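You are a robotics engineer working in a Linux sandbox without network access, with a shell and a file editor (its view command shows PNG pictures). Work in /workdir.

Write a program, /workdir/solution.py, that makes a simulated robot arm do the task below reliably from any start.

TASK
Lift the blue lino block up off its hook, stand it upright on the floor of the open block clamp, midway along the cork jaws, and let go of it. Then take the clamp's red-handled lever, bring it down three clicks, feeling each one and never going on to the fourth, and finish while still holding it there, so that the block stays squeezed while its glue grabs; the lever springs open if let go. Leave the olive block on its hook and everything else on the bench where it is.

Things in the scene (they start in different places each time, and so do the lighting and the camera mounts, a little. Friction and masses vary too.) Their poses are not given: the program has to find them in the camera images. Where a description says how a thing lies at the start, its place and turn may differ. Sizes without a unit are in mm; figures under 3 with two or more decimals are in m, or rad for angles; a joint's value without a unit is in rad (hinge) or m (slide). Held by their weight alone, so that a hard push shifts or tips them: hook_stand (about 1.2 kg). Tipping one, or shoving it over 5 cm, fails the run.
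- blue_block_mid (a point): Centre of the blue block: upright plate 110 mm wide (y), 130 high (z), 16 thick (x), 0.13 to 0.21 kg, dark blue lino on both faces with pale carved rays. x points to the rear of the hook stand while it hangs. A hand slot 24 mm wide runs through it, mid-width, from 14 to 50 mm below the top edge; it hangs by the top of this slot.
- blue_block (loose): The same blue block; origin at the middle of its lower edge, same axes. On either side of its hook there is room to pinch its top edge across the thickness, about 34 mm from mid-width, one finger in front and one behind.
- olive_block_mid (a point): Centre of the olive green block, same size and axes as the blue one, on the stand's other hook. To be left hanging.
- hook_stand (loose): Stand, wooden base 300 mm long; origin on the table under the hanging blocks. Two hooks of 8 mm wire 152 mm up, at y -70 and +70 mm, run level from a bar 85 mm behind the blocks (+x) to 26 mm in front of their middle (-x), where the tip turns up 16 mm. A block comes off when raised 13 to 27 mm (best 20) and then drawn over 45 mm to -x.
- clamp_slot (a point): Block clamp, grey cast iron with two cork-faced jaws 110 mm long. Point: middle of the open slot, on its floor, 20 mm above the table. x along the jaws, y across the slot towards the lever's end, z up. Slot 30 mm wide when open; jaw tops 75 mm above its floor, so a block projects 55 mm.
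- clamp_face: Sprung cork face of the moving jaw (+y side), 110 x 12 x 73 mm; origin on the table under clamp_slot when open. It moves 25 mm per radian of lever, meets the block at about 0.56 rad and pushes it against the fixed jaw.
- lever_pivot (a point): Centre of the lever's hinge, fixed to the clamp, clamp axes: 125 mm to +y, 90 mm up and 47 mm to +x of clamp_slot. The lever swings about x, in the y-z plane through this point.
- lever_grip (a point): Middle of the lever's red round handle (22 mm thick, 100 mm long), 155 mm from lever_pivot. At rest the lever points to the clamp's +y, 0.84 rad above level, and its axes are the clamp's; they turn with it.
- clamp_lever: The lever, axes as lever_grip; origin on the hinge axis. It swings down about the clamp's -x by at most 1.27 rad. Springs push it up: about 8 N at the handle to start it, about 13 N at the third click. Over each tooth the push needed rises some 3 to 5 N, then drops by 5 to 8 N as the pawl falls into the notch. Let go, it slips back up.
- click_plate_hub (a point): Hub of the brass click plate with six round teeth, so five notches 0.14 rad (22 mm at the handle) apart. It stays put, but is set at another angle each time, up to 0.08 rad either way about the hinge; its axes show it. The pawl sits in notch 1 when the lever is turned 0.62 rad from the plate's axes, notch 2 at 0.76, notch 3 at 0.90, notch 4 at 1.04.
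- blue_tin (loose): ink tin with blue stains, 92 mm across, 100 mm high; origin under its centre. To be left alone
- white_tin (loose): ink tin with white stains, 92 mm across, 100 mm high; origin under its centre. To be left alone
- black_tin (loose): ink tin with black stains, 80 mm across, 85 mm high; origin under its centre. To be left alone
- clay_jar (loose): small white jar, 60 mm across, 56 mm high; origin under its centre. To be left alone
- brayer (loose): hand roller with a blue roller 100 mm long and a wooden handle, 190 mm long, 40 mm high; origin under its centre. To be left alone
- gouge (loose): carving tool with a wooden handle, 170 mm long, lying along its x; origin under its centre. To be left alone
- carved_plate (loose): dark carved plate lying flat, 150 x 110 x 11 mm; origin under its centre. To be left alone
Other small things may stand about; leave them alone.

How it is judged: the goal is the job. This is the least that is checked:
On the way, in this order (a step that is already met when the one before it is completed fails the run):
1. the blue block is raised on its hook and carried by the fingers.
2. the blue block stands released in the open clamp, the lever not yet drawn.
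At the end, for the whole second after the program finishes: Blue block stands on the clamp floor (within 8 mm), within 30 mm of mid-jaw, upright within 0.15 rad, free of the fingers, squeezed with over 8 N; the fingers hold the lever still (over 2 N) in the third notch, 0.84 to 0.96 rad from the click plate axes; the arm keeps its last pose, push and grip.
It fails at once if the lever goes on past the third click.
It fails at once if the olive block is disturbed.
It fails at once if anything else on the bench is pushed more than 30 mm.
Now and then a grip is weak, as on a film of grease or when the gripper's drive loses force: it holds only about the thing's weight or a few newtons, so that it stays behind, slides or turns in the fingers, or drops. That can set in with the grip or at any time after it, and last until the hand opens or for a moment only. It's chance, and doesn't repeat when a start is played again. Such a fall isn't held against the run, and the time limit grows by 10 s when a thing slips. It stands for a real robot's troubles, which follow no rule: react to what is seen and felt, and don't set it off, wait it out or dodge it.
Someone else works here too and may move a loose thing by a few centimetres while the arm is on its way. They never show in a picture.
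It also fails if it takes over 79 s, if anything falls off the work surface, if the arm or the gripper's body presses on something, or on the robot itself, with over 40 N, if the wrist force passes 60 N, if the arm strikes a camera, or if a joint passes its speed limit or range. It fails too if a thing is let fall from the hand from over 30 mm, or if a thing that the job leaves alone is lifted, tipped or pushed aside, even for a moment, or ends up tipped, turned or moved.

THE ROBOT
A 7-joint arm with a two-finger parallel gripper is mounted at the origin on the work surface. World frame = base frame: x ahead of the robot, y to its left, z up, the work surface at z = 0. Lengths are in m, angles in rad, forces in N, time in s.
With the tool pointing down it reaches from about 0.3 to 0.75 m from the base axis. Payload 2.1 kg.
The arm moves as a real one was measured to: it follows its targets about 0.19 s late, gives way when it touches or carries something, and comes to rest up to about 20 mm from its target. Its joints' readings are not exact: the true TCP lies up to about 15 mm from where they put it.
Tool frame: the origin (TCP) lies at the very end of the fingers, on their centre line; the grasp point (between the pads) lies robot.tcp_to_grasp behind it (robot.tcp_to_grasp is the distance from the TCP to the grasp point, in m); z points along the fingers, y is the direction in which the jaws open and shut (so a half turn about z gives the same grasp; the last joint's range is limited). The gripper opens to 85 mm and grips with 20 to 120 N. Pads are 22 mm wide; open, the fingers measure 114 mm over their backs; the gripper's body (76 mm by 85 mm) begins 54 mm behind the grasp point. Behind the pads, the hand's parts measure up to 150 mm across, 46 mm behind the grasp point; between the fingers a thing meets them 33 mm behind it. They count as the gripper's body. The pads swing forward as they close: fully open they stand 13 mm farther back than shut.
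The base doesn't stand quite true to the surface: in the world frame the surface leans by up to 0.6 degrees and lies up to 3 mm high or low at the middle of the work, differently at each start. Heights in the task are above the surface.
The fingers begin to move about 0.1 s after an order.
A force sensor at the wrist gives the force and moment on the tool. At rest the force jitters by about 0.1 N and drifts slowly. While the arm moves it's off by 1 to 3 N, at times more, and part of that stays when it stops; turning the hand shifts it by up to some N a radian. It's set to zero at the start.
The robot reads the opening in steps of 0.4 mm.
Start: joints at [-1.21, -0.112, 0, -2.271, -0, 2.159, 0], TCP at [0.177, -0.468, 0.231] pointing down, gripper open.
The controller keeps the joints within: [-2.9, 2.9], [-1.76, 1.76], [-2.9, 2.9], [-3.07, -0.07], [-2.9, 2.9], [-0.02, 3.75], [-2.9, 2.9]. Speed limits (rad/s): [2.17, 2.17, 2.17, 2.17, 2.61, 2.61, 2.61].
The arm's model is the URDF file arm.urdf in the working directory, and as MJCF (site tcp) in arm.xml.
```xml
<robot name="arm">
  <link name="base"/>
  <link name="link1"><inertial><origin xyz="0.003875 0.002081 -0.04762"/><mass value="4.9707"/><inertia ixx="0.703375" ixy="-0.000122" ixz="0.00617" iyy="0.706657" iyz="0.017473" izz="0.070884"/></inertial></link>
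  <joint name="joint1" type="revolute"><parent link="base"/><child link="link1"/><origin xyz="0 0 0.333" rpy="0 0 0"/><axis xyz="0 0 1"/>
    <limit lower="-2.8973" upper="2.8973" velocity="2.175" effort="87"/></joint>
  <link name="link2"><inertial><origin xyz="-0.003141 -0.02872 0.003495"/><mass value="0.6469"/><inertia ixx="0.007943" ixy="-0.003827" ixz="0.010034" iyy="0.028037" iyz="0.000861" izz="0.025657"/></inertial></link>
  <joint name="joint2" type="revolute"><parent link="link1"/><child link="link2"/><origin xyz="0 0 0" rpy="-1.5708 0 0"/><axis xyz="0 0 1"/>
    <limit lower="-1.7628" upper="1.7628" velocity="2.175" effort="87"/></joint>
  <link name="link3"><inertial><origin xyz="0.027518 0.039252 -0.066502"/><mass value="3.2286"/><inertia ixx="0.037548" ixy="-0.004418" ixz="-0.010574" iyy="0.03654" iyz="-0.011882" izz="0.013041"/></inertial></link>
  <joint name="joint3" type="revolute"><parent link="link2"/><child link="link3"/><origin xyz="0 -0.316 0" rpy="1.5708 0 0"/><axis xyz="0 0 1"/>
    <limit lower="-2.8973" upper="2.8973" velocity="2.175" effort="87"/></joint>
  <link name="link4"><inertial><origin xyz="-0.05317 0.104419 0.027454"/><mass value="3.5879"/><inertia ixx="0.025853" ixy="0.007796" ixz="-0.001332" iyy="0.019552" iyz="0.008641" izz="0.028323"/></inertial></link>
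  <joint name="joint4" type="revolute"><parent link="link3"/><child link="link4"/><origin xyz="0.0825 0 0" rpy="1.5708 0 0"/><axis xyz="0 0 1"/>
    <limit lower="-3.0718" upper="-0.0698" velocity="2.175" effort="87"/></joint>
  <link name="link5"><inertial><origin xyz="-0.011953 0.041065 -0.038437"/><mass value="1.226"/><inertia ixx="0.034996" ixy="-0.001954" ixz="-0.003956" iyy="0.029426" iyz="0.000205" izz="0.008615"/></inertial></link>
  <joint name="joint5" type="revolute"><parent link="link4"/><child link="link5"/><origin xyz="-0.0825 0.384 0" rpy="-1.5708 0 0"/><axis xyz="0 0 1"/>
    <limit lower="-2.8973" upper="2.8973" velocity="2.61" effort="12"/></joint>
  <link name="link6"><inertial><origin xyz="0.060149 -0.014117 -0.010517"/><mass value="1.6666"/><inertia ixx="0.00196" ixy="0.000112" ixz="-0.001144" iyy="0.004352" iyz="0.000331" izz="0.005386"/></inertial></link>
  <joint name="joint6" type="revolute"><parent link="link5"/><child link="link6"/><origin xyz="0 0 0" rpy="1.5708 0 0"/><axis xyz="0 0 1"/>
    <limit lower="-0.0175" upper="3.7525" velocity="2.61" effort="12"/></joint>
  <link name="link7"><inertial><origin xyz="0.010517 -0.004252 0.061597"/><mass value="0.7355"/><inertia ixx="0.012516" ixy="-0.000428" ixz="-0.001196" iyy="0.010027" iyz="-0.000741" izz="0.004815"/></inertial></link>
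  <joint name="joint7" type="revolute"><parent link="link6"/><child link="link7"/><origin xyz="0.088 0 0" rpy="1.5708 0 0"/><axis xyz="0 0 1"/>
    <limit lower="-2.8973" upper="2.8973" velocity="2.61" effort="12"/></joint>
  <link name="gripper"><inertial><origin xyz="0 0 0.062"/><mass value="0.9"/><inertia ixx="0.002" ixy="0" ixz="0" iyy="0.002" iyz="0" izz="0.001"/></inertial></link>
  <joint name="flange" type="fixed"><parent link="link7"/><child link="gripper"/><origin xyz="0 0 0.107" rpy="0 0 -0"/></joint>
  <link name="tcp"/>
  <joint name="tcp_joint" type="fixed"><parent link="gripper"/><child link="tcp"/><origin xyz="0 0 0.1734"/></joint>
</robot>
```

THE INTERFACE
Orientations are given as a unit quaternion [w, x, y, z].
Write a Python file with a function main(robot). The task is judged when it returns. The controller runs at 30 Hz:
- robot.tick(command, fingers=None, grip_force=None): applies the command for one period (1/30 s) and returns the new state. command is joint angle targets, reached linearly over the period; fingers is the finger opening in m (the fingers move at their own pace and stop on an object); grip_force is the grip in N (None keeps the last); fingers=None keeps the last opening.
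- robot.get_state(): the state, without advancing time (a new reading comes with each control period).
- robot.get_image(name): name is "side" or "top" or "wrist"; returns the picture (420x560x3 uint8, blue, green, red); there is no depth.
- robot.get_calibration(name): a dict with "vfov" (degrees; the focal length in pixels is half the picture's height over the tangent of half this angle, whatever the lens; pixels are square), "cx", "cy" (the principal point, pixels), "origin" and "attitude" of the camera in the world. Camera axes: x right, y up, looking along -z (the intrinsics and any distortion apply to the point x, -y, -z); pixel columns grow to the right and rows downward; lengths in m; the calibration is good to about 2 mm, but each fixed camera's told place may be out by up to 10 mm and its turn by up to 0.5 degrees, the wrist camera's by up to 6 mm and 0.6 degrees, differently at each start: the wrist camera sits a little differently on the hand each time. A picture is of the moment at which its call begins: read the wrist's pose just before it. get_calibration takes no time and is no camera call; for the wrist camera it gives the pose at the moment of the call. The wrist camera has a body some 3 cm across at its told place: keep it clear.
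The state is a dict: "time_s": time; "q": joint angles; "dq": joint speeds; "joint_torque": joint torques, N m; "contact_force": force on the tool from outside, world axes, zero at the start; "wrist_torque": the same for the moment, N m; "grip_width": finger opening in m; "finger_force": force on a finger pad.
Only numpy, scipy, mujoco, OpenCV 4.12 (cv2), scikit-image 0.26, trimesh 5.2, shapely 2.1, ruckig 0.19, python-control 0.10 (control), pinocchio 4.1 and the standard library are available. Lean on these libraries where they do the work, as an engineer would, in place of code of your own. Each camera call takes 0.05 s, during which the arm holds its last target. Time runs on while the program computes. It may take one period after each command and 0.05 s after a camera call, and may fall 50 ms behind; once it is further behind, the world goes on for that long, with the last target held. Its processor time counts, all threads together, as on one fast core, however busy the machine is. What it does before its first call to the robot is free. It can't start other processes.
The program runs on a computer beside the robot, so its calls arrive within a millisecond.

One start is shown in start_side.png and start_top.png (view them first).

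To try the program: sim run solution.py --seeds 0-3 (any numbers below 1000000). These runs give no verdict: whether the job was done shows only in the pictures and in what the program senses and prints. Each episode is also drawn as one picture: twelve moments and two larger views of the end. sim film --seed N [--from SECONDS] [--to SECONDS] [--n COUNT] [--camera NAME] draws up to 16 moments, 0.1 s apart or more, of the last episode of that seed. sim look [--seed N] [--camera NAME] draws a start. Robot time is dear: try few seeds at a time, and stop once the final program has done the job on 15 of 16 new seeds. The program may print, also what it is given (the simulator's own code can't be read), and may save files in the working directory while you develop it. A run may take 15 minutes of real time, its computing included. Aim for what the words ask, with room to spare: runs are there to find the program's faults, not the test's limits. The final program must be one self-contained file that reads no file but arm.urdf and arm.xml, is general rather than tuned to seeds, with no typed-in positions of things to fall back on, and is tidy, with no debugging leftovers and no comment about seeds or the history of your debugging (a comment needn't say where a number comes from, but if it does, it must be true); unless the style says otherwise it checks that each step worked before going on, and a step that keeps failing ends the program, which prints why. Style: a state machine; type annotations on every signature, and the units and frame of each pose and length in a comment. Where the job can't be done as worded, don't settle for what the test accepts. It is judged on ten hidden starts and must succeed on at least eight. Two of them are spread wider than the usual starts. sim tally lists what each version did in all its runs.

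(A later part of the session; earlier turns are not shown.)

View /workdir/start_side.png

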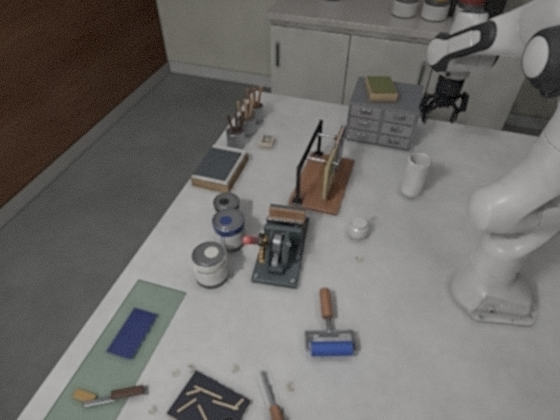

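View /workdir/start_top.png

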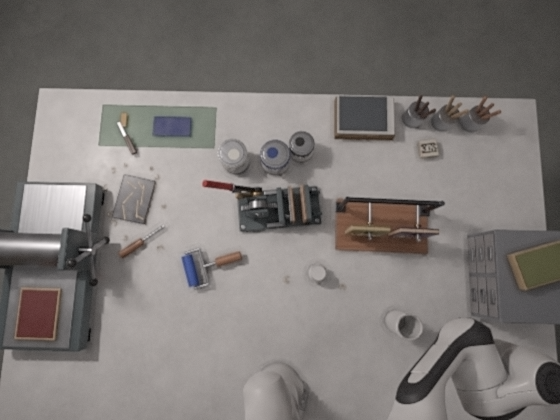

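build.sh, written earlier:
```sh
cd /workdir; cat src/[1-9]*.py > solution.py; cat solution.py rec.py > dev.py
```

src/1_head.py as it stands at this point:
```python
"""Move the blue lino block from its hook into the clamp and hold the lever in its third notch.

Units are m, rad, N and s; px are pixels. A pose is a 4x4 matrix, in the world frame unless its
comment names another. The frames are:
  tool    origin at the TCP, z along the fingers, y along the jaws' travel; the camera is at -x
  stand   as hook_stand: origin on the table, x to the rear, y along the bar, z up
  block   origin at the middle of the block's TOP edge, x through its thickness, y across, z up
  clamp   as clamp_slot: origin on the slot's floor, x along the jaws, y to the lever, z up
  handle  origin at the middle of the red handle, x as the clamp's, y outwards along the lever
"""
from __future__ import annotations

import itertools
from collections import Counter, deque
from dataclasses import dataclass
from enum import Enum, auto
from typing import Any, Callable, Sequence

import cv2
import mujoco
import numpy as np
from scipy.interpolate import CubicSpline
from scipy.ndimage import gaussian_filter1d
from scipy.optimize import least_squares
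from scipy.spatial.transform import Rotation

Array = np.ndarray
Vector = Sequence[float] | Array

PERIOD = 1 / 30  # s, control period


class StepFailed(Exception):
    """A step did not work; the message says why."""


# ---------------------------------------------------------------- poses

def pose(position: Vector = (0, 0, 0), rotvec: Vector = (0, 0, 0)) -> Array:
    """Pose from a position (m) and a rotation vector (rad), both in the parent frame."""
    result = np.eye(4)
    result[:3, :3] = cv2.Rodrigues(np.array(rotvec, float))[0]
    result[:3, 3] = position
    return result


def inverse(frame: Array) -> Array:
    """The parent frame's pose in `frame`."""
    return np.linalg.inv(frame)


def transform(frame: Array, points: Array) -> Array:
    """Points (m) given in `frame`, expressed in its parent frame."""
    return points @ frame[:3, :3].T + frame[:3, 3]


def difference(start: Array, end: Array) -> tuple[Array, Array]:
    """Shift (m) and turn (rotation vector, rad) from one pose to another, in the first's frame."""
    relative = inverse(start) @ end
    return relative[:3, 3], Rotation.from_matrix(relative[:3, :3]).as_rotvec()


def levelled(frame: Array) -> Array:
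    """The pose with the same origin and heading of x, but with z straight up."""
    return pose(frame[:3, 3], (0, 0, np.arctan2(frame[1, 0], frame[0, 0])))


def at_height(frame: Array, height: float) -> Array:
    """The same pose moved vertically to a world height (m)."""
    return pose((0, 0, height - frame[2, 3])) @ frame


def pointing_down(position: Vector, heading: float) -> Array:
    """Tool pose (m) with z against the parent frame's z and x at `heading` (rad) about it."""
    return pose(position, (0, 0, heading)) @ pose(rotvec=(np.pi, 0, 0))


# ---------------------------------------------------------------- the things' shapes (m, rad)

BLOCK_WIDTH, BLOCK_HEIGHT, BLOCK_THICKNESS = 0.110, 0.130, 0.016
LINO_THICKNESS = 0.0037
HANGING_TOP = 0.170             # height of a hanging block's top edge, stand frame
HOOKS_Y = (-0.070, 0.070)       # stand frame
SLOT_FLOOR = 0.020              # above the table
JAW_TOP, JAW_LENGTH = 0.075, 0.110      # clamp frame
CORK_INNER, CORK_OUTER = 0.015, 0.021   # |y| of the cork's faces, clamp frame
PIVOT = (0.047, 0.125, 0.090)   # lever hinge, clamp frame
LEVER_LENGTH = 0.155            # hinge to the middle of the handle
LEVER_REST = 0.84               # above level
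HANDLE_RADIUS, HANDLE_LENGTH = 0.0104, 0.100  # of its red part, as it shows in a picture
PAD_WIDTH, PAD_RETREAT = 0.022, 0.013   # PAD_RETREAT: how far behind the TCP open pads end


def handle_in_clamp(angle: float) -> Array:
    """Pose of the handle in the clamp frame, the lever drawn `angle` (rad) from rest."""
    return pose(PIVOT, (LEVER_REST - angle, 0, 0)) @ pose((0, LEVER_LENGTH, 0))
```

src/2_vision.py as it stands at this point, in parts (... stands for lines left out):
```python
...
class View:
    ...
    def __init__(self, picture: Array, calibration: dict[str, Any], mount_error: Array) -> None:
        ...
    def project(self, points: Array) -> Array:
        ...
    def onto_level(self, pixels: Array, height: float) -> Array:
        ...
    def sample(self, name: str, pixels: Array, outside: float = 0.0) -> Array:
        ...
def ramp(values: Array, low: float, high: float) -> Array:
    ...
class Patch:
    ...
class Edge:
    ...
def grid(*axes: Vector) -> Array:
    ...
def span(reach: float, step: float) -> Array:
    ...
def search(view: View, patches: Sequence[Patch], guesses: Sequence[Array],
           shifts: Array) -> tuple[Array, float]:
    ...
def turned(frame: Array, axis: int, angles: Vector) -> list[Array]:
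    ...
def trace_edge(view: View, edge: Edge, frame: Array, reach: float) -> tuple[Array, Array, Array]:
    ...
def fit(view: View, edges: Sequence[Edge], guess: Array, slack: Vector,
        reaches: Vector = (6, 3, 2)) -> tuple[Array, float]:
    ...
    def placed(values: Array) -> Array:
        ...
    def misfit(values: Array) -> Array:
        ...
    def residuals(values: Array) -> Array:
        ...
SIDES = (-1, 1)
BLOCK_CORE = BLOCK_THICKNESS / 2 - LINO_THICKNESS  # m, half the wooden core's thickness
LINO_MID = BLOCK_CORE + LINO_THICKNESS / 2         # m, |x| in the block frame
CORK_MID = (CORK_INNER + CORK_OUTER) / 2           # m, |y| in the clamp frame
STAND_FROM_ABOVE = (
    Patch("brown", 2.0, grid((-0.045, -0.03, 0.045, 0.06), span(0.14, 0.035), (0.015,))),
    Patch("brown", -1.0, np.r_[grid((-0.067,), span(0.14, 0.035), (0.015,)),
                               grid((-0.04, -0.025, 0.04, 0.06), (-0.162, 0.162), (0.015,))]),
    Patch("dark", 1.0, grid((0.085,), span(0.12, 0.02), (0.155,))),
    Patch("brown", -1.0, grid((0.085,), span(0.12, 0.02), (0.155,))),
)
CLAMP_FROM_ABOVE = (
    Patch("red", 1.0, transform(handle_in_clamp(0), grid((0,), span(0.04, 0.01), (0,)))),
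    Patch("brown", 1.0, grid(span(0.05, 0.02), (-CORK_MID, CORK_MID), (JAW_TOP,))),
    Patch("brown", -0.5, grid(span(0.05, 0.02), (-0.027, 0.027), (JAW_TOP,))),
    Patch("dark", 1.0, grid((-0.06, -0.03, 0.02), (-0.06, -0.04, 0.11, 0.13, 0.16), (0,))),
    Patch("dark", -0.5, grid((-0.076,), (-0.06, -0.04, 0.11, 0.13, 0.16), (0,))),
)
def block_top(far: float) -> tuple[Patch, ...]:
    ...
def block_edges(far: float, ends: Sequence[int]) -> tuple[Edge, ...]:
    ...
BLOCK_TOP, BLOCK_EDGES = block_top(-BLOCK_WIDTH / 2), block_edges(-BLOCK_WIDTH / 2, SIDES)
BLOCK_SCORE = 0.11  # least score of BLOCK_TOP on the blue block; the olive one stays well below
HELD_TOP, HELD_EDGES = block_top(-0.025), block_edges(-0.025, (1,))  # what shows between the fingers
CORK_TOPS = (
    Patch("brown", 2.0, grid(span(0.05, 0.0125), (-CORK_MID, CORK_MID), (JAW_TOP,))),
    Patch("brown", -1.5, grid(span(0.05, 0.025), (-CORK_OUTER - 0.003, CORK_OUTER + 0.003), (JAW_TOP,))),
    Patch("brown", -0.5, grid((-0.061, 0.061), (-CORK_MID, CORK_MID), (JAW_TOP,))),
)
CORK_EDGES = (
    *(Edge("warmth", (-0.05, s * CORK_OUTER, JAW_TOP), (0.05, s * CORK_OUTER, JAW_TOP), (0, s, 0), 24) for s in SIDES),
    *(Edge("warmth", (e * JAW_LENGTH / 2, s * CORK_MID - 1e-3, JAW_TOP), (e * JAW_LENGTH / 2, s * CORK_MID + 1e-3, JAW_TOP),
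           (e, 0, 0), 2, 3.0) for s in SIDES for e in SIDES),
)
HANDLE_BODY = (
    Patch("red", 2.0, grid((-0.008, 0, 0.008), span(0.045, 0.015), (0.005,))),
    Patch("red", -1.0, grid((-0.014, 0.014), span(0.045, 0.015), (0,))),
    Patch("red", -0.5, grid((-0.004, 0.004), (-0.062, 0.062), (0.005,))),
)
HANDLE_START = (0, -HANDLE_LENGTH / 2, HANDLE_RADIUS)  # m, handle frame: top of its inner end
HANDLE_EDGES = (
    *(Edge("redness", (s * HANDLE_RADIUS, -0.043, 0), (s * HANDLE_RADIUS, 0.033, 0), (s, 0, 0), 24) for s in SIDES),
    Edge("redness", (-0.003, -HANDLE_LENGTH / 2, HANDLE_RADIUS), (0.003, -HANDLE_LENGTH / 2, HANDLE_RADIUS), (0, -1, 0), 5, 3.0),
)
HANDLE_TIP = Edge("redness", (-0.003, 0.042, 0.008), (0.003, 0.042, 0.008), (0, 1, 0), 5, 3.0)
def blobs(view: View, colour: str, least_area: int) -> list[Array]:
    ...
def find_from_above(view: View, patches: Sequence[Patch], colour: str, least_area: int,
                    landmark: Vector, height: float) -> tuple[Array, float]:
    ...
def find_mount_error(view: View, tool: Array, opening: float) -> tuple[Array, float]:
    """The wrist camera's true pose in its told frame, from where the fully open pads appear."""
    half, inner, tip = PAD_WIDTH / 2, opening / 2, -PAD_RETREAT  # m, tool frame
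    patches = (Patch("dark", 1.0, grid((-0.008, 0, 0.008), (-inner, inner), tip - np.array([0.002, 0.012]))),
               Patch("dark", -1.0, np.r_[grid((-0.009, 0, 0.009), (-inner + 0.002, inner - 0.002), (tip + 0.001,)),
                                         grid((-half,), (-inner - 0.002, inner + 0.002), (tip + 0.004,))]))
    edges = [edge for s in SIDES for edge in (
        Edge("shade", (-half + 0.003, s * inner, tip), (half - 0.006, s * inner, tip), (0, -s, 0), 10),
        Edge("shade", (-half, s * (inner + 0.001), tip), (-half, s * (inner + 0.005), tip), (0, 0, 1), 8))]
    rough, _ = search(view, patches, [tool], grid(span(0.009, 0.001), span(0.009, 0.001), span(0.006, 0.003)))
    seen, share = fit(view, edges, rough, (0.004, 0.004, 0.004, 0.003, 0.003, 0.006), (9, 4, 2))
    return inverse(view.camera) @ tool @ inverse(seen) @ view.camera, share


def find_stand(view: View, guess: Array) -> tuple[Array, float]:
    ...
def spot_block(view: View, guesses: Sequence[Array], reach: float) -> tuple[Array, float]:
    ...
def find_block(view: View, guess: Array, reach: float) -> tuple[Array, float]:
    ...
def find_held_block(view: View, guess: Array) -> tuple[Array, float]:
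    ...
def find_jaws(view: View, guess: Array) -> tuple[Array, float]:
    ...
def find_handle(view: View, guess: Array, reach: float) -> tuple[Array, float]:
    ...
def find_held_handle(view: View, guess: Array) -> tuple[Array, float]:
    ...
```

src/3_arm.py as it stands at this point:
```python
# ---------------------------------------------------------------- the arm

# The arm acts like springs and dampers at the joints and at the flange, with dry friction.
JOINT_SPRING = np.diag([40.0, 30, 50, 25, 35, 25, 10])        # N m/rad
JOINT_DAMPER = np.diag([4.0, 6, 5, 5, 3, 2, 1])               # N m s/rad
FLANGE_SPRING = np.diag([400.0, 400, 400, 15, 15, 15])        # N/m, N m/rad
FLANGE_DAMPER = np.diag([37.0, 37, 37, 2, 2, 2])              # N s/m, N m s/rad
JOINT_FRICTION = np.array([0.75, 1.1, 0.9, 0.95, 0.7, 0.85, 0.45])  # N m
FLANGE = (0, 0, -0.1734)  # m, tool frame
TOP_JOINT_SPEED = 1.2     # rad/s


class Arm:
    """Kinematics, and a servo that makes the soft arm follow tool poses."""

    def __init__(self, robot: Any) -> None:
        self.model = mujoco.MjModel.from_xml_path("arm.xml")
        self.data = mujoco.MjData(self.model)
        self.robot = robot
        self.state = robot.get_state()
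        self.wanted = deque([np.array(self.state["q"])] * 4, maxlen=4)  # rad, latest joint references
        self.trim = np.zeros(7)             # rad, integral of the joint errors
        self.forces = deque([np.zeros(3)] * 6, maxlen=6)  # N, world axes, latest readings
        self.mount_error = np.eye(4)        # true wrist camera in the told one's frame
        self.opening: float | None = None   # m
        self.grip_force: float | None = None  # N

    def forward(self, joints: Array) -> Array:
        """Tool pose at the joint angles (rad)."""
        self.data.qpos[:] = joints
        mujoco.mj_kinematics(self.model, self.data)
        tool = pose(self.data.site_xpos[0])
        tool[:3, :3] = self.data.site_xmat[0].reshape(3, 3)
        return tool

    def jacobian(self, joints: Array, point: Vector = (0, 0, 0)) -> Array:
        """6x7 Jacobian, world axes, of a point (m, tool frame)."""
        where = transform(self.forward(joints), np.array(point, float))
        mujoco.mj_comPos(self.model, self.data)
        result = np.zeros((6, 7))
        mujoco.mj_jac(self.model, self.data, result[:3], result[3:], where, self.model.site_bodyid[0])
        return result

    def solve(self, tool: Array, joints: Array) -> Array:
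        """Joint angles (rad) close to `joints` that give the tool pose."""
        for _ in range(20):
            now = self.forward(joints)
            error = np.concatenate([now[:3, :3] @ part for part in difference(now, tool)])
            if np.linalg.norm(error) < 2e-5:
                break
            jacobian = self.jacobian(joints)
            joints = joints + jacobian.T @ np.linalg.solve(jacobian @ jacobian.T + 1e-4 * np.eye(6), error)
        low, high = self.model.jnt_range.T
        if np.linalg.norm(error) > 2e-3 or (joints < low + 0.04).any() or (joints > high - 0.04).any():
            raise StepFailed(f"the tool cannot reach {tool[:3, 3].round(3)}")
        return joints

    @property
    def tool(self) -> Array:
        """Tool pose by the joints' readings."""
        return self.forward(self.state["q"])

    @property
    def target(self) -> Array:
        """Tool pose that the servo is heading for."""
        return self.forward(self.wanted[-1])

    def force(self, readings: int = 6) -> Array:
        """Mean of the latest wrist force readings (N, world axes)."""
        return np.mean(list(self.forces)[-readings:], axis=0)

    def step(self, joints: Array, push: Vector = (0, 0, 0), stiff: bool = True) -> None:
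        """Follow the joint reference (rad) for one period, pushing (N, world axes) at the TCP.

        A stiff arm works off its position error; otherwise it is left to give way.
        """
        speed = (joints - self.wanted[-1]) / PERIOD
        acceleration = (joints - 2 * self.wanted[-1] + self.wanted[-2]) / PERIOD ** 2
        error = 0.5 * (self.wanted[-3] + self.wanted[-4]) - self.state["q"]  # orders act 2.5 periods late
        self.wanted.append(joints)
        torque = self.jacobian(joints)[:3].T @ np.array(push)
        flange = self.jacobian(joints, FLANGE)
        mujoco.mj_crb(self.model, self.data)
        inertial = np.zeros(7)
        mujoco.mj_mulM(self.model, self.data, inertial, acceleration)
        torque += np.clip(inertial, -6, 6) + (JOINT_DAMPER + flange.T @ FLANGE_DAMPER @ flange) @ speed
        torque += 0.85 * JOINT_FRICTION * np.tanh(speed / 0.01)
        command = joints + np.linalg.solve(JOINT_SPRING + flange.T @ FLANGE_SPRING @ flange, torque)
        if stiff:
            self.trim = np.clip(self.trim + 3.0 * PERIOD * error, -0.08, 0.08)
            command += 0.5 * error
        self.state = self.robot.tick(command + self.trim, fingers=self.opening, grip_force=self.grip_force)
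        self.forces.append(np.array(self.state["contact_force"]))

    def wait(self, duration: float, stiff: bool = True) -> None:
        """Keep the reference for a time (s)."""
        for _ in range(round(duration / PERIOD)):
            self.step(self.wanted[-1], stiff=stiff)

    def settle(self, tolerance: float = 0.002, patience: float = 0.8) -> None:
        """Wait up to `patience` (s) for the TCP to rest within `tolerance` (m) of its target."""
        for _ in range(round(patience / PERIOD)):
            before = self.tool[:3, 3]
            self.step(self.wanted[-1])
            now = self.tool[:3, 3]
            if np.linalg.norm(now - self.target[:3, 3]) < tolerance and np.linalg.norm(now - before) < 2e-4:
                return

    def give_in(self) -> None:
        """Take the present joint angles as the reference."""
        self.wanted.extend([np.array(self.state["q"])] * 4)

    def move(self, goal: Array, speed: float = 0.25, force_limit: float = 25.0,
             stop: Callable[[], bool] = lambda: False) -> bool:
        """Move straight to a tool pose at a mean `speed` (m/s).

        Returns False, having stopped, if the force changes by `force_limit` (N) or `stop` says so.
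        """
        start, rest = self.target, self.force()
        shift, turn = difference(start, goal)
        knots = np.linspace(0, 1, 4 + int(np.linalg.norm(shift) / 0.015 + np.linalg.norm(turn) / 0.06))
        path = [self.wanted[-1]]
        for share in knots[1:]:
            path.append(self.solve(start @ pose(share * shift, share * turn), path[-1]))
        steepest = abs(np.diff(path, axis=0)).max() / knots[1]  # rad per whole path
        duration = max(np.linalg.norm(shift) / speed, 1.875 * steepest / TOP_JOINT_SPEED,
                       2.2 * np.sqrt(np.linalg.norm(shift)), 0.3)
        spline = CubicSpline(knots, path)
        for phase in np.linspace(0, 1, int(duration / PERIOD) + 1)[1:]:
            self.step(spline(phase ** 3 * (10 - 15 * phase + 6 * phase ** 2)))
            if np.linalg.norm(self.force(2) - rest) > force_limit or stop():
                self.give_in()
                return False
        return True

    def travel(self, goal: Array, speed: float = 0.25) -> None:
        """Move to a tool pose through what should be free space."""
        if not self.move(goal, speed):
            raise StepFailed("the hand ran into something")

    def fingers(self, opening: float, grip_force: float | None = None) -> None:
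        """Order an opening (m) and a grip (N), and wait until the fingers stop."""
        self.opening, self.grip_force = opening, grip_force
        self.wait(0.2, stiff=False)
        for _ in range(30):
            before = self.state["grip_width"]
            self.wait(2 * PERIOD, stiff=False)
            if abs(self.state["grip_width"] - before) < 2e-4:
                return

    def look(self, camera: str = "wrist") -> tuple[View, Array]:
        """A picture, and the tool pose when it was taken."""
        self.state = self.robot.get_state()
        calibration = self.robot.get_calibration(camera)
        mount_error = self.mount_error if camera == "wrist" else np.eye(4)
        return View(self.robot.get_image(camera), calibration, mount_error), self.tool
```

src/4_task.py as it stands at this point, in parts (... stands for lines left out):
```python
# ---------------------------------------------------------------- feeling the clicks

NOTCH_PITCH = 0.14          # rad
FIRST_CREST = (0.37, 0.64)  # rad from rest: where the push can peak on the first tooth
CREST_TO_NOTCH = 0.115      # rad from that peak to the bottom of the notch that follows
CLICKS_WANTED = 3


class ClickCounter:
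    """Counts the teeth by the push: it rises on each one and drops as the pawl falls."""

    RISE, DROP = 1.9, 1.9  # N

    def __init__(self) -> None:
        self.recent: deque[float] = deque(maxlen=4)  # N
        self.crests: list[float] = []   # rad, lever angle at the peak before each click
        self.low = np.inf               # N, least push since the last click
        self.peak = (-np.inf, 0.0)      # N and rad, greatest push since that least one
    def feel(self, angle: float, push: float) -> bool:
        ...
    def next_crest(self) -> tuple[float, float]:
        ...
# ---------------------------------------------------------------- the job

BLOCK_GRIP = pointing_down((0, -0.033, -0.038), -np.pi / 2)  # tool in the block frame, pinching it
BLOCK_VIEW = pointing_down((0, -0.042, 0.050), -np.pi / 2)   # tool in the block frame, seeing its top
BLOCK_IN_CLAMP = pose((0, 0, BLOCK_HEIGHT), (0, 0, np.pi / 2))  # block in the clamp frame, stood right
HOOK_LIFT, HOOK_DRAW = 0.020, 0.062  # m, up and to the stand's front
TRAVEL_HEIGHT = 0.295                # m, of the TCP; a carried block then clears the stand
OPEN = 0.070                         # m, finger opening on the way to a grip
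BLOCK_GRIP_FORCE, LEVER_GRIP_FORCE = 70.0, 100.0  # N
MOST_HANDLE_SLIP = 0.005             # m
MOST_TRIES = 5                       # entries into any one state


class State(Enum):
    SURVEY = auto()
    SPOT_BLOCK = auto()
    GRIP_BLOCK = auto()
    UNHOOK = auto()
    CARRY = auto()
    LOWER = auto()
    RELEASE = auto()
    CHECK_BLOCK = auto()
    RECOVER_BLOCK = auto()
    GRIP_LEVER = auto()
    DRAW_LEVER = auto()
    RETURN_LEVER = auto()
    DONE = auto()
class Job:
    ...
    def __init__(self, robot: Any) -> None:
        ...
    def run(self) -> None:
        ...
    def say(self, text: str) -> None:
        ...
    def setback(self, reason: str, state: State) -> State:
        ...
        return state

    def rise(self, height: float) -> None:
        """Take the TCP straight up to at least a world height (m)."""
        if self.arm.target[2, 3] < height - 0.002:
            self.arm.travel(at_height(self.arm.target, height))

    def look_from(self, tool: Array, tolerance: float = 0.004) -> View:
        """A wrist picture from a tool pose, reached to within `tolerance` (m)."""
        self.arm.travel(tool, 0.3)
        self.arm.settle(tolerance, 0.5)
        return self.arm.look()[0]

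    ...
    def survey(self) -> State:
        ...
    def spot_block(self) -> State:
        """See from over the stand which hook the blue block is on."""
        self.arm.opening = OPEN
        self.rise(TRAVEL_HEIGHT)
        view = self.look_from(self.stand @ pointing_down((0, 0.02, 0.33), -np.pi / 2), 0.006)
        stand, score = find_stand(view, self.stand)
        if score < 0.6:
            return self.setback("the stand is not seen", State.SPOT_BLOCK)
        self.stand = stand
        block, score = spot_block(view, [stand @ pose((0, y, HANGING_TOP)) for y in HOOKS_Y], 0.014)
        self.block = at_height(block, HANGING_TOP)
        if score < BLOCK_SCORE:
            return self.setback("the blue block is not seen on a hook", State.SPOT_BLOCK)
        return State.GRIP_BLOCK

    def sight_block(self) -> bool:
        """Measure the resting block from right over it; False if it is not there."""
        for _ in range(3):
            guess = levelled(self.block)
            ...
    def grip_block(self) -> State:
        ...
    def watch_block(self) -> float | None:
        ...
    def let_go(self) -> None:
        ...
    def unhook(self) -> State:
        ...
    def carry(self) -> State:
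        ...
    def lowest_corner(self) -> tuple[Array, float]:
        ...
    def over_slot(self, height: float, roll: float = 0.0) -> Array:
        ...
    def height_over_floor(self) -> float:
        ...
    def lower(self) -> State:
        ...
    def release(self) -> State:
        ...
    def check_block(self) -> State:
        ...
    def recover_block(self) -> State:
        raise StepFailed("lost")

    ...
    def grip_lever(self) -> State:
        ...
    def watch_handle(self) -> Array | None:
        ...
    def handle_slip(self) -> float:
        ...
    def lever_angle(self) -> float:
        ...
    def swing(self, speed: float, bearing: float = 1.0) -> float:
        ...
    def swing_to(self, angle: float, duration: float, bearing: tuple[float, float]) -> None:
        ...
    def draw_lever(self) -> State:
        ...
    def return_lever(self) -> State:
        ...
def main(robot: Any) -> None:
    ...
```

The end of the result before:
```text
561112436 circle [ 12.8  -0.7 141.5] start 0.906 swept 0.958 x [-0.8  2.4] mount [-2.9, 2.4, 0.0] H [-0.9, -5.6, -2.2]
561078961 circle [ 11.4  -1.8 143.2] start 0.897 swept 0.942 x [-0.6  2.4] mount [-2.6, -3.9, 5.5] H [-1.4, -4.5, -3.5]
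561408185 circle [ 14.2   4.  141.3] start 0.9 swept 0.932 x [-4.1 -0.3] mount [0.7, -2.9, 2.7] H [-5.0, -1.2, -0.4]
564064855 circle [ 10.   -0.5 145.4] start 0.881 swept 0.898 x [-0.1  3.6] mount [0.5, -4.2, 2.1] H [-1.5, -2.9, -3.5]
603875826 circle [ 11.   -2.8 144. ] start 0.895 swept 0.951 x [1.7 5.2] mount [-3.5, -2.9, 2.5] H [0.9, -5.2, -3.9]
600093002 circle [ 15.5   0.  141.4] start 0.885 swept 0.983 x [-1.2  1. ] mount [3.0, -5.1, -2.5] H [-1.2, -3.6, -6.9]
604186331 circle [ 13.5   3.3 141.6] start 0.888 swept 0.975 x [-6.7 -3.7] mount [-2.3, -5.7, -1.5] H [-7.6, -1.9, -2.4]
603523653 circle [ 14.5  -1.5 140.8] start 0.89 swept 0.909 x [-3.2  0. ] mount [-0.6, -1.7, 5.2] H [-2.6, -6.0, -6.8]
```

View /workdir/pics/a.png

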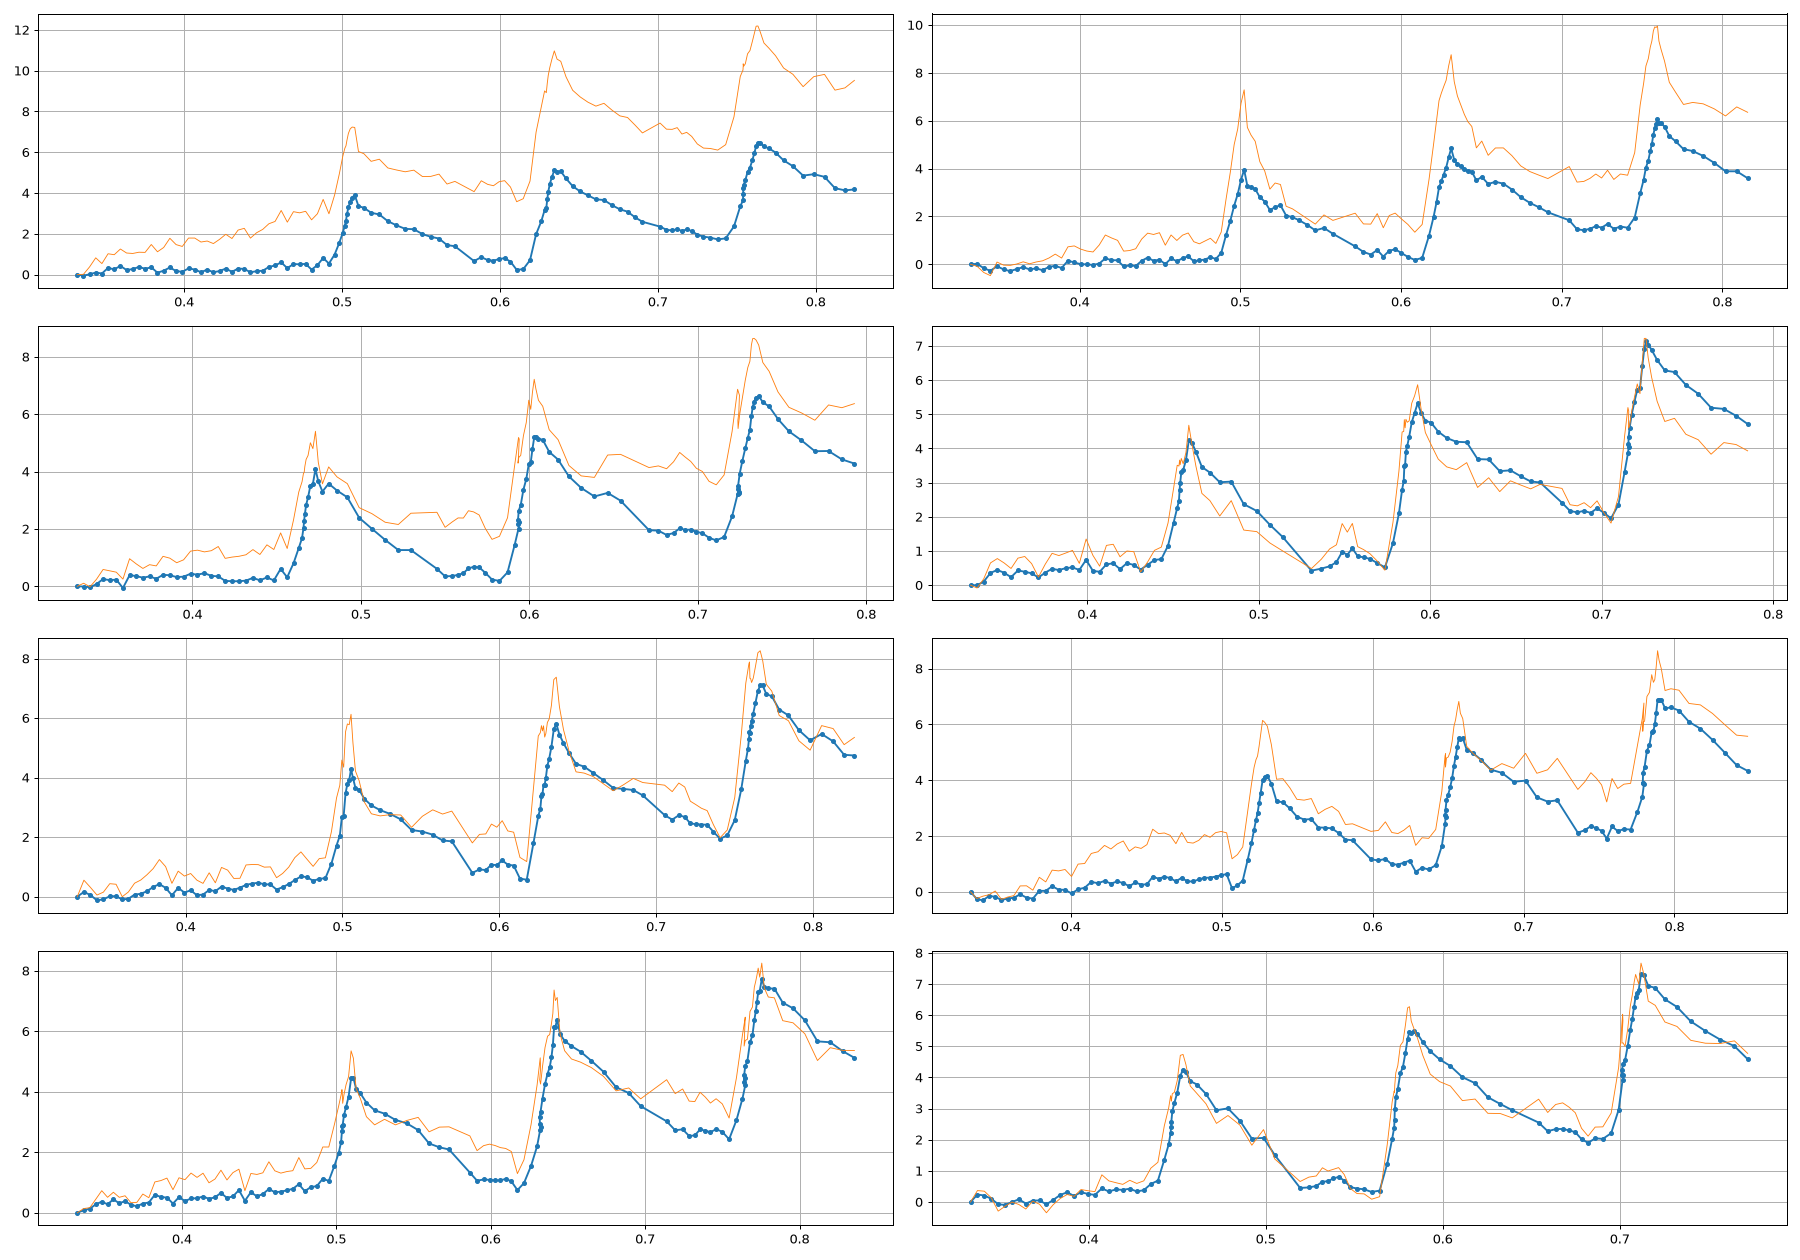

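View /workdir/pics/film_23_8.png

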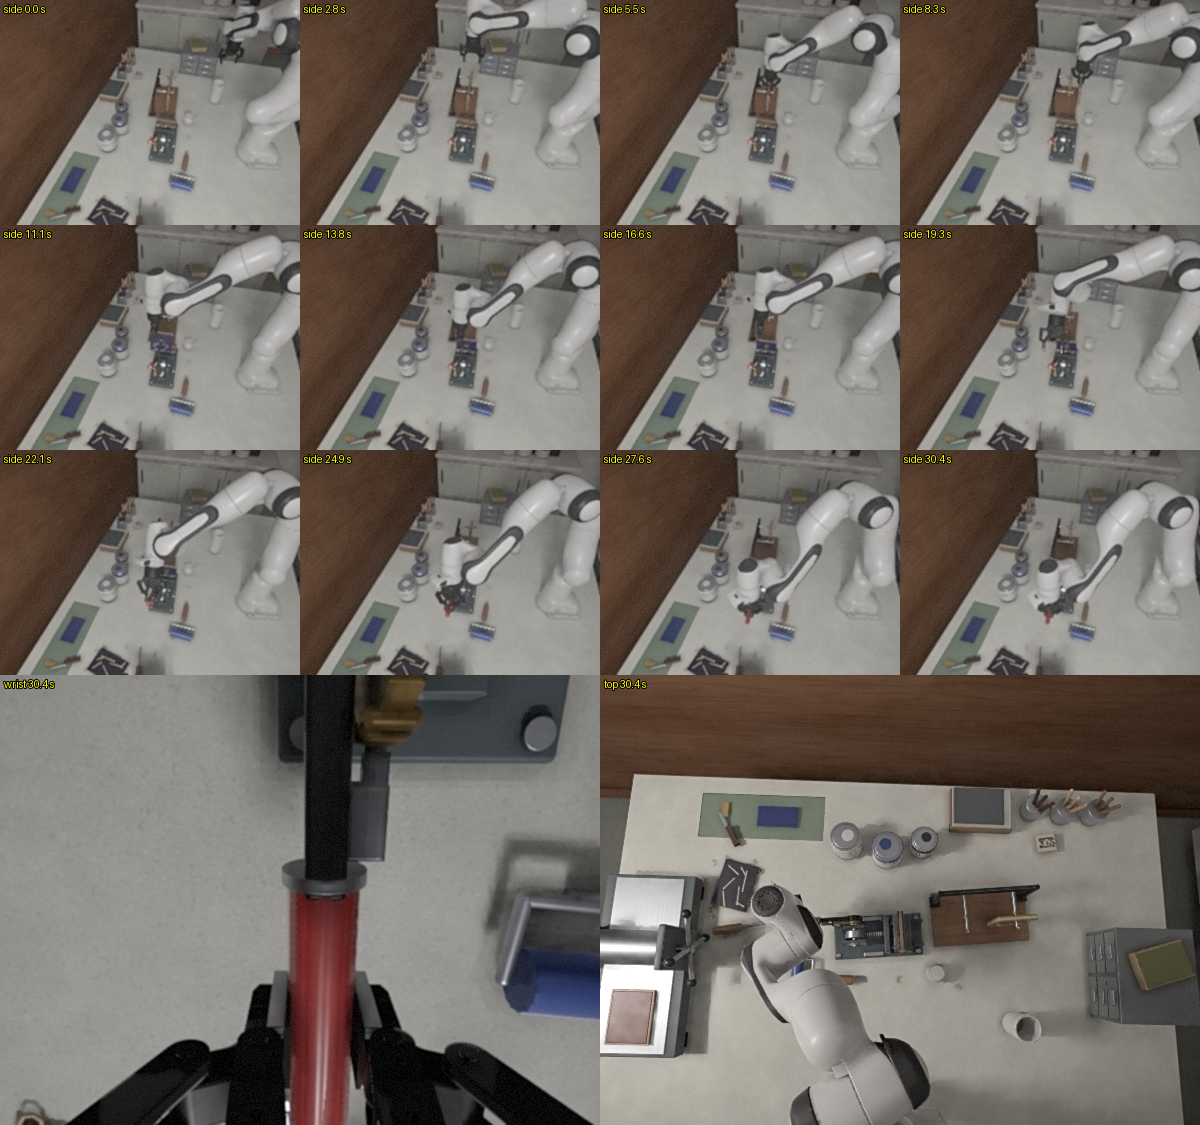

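```bash
cd /workdir; python - <<'E'
def edit(f,*pairs):
    s=open(f).read()
    for a,b in pairs:
        assert a in s,(f,a); s=s.replace(a,b)
    open(f,'w').write(s)
edit('src/1_head.py',("PAD_WIDTH, PAD_RETREAT = 0.022, 0.013   # PAD_RETREAT: how far behind the TCP open pads end","PAD_SIDE, PAD_TIP = 0.0086, -0.0155     # |x| and z, tool frame, of an open pad's rounded tip as pictured"))
edit('src/2_vision.py',("half, inner, tip = PAD_WIDTH / 2, opening / 2, -PAD_RETREAT","half, inner, tip = PAD_SIDE, opening / 2, PAD_TIP"),
 ("grid((-0.008, 0, 0.008), (-inner, inner)","grid((-0.006, 0.001, 0.008), (-inner, inner)"),("grid((-0.009, 0, 0.009), (-inner + 0.002","grid((-0.007, 0.001, 0.009), (-inner + 0.002"),
 ("(half - 0.006, s * inner, tip)","(half - 0.001, s * inner, tip)"))
edit('src/3_arm.py',("        spline = CubicSpline(knots, path)\n","        spline = CubicSpline(knots, path)\n        force_limit += SENSOR_SHIFT * np.linalg.norm(turn)\n"),
 ("TOP_JOINT_SPEED = 1.2     # rad/s\n","TOP_JOINT_SPEED = 1.2     # rad/s\nSENSOR_SHIFT = 10.0       # N/rad, allowed for the force reading's shift as the hand turns\n"),
 ("force_limit: float = 25.0,\n             stop: Callable[[], bool] = lambda: False) -> bool:","force_limit: float = 20.0) -> bool:"),(" or stop():",":"),(" (N) or `stop` says so."," (N)."))
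edit('src/1_head.py',("Any, Callable, Sequence","Any, Sequence"))
edit('src/4_task.py',("(0.37, 0.64)","(0.37, 0.61)"),("CREST_TO_NOTCH = 0.115 ","CREST_TO_NOTCH = 0.11  "),("RISE, DROP = 1.9, 1.9","RISE, DROP = 1.7, 1.7"),
 ("OPEN = 0.070 ","EASY_REACH = 0.71                    # m from the base axis, with the hand high and pointing down\nOPEN = 0.070 "),
 ('''        view = self.look_from(self.stand @ pointing_down((0, 0.02, 0.33), -np.pi / 2), 0.006)
''','''        overview = self.stand @ pointing_down((0, 0.02, 0.33), -np.pi / 2)
        overview[:2, 3] *= min(1.0, EASY_REACH / np.linalg.norm(overview[:2, 3]))
        self.face_outwards_before(overview)
        view = self.look_from(overview, 0.006)
'''),
 ('''            return self.setback("the blue block is not seen on a hook", State.SPOT_BLOCK)
''','''            return self.setback("the blue block is not seen on a hook", State.SPOT_BLOCK)
        other_way = self.block @ pose(rotvec=(0, 0, np.pi))  # the same block, to be pinched beyond its hook
        reach, other_reach = (np.linalg.norm((frame @ BLOCK_VIEW)[:2, 3]) for frame in (self.block, other_way))
        if reach > EASY_REACH + 0.04 and other_reach < reach:
            self.block = other_way
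            self.face_outwards_before(other_way @ BLOCK_VIEW)
'''),
 ('''    def look_from(''','''    def face_outwards_before(self, goal: Array) -> None:
        """If the hand must turn far to reach a pose, turn it part way, on the side the last joint allows."""
        now = self.arm.target
        if now[:3, 0] @ goal[:3, 0] < -0.5:
            self.arm.travel(pointing_down(now[:3, 3], np.arctan2(now[1, 3], now[0, 3])))

    def look_from('''),
 ('''        raise StepFailed("lost")
''','''        """Look for a lost block where it can be taken again: in the clamp, or on its hook."""
        self.arm.fingers(OPEN)
        self.block = self.clamp @ BLOCK_IN_CLAMP
        if np.linalg.norm((self.arm.tool - self.block)[:2, 3]) < 0.12:
            self.rise((self.block @ BLOCK_VIEW)[2, 3])
            if self.sight_block():
                self.on_hook = False
                return State.CHECK_BLOCK
        self.on_hook = True
        return State.SPOT_BLOCK
'''))
E
cat >> rec.py <<'E'
_say=Job.say
_ST={}
def _s(s,text):
    if text.isupper(): _ST.setdefault(text,s.arm.state['time_s']); REC.notes.append((s.arm.state['time_s'],'state',text))
    _say(s,text)
Job.say=_s
FAULT=None
_tick=_Rec.tick
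def _t(s,c,fingers=None,grip_force=None):
    if FAULT and FAULT[0] in _ST and not _ST.get('over'):
        dt=s.last['time_s']-_ST[FAULT[0]]-FAULT[1]
        if dt>0:
            _ST['n']=_ST.get('n',0)+1
            if _ST['n']>FAULT[2] or fingers>.03: _ST['over']=1
            else: fingers=FAULT[3]; grip_force=20
    return _tick(s,c,fingers,grip_force)
_Rec.tick=_t
E
sh build.sh
mk(){ cp dev.py dev_$1.py; echo "FAULT=$2" >> dev_$1.py; }
mk a "('UNHOOK',0.0,999,0.0175)"; mk b "('CARRY',1.3,2,0.0162)"; mk c "('DRAW_LEVER',4.3,999,0.0225)"
(sim run dev_a.py --seeds 2; sim run dev_b.py --seeds 3; sim run dev_c.py --seeds 4) > o.txt; cat o.txt
```

```text
seed 2: ran (37.49 s, 0.14 s of it while the program computed)
  peaks (forces smoothed over 0.04 s; joint_speed as a share of its limit): {'wrist_N': 16.06, 'joint_speed': 0.44}
  printed:
      0.0 s  SURVEY
      0.1 s  SPOT_BLOCK
      3.0 s  GRIP_BLOCK
      6.6 s  UNHOOK
      8.9 s    the block slipped or caught on its hook
      8.9 s  GRIP_BLOCK
     11.3 s  UNHOOK
     13.7 s  CARRY
     18.1 s  LOWER
     21.1 s  RELEASE
     22.2 s  CHECK_BLOCK
     22.6 s    block -3 mm from mid-jaw, its top 1 mm from due height
     22.6 s  GRIP_LEVER
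     27.6 s  DRAW_LEVER
     29.0 s    slip 0.0001 -0.0019
     31.6 s    click 1, over the tooth at 0.493 rad
     31.6 s    slip -0.0006 -0.0029
     32.9 s    click 2, over the tooth at 0.622 rad
     32.9 s    slip -0.0008 -0.0040
     34.2 s    click 3, over the tooth at 0.755 rad
     34.2 s    slip -0.0008 -0.0044
     36.1 s    resting -0.014 rad from the notch
     36.1 s    slip -0.0001 -0.0043
     36.1 s  done: holding the lever in its third notch
    tag 783491390
seed 2 drawn, picture: /workdir/pics/film_24_2.png
1 run
seed 3: ran (34.43 s, 0.06 s of it while the program computed)
  peaks (forces smoothed over 0.04 s; joint_speed as a share of its limit): {'wrist_N': 16.87, 'joint_speed': 0.45}
  printed:
      0.0 s  SURVEY
      0.1 s  SPOT_BLOCK
      2.3 s  GRIP_BLOCK
      5.5 s  UNHOOK
      7.8 s  CARRY
     13.9 s  LOWER
     17.3 s  RELEASE
     18.4 s  CHECK_BLOCK
     18.8 s    block 2 mm from mid-jaw, its top -1 mm from due height
     18.8 s  GRIP_LEVER
     24.1 s  DRAW_LEVER
     25.4 s    slip 0.0003 -0.0029
     28.6 s    click 1, over the tooth at 0.544 rad
     28.6 s    slip 0.0003 -0.0040
     29.8 s    click 2, over the tooth at 0.673 rad
     29.8 s    slip -0.0005 -0.0055
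     31.1 s    click 3, over the tooth at 0.806 rad
     31.1 s    slip -0.0007 -0.0057
     33.1 s    resting -0.021 rad from the notch
     33.1 s    slip 0.0005 -0.0051
     33.1 s  done: holding the lever in its third notch
    tag 827447135
seed 3 drawn, picture: /workdir/pics/film_25_3.png
1 run
seed 4: stopped at 27.07 s: the arm or the gripper's body pressed on something with over 40 N (gripper body on clamp_lever_c2) (27.07 s, 0.07 s of it while the program computed)
  peaks (forces smoothed over 0.04 s; joint_speed as a share of its limit): {'wrist_N': 13.51, 'joint_speed': 0.45}
  printed:
      0.0 s  SURVEY
      0.1 s  SPOT_BLOCK
      3.1 s  GRIP_BLOCK
      6.1 s  UNHOOK
      8.5 s  CARRY
     12.8 s  LOWER
     15.8 s  RELEASE
     16.9 s  CHECK_BLOCK
     17.3 s    block -4 mm from mid-jaw, its top 0 mm from due height
     17.3 s  GRIP_LEVER
     22.5 s  DRAW_LEVER
     23.9 s    slip 0.0013 -0.0017
     26.2 s    click 1, over the tooth at 0.453 rad
     26.2 s    slip 0.0009 -0.0042
seed 4 drawn, picture: /workdir/pics/film_26_4.png
1 run
```

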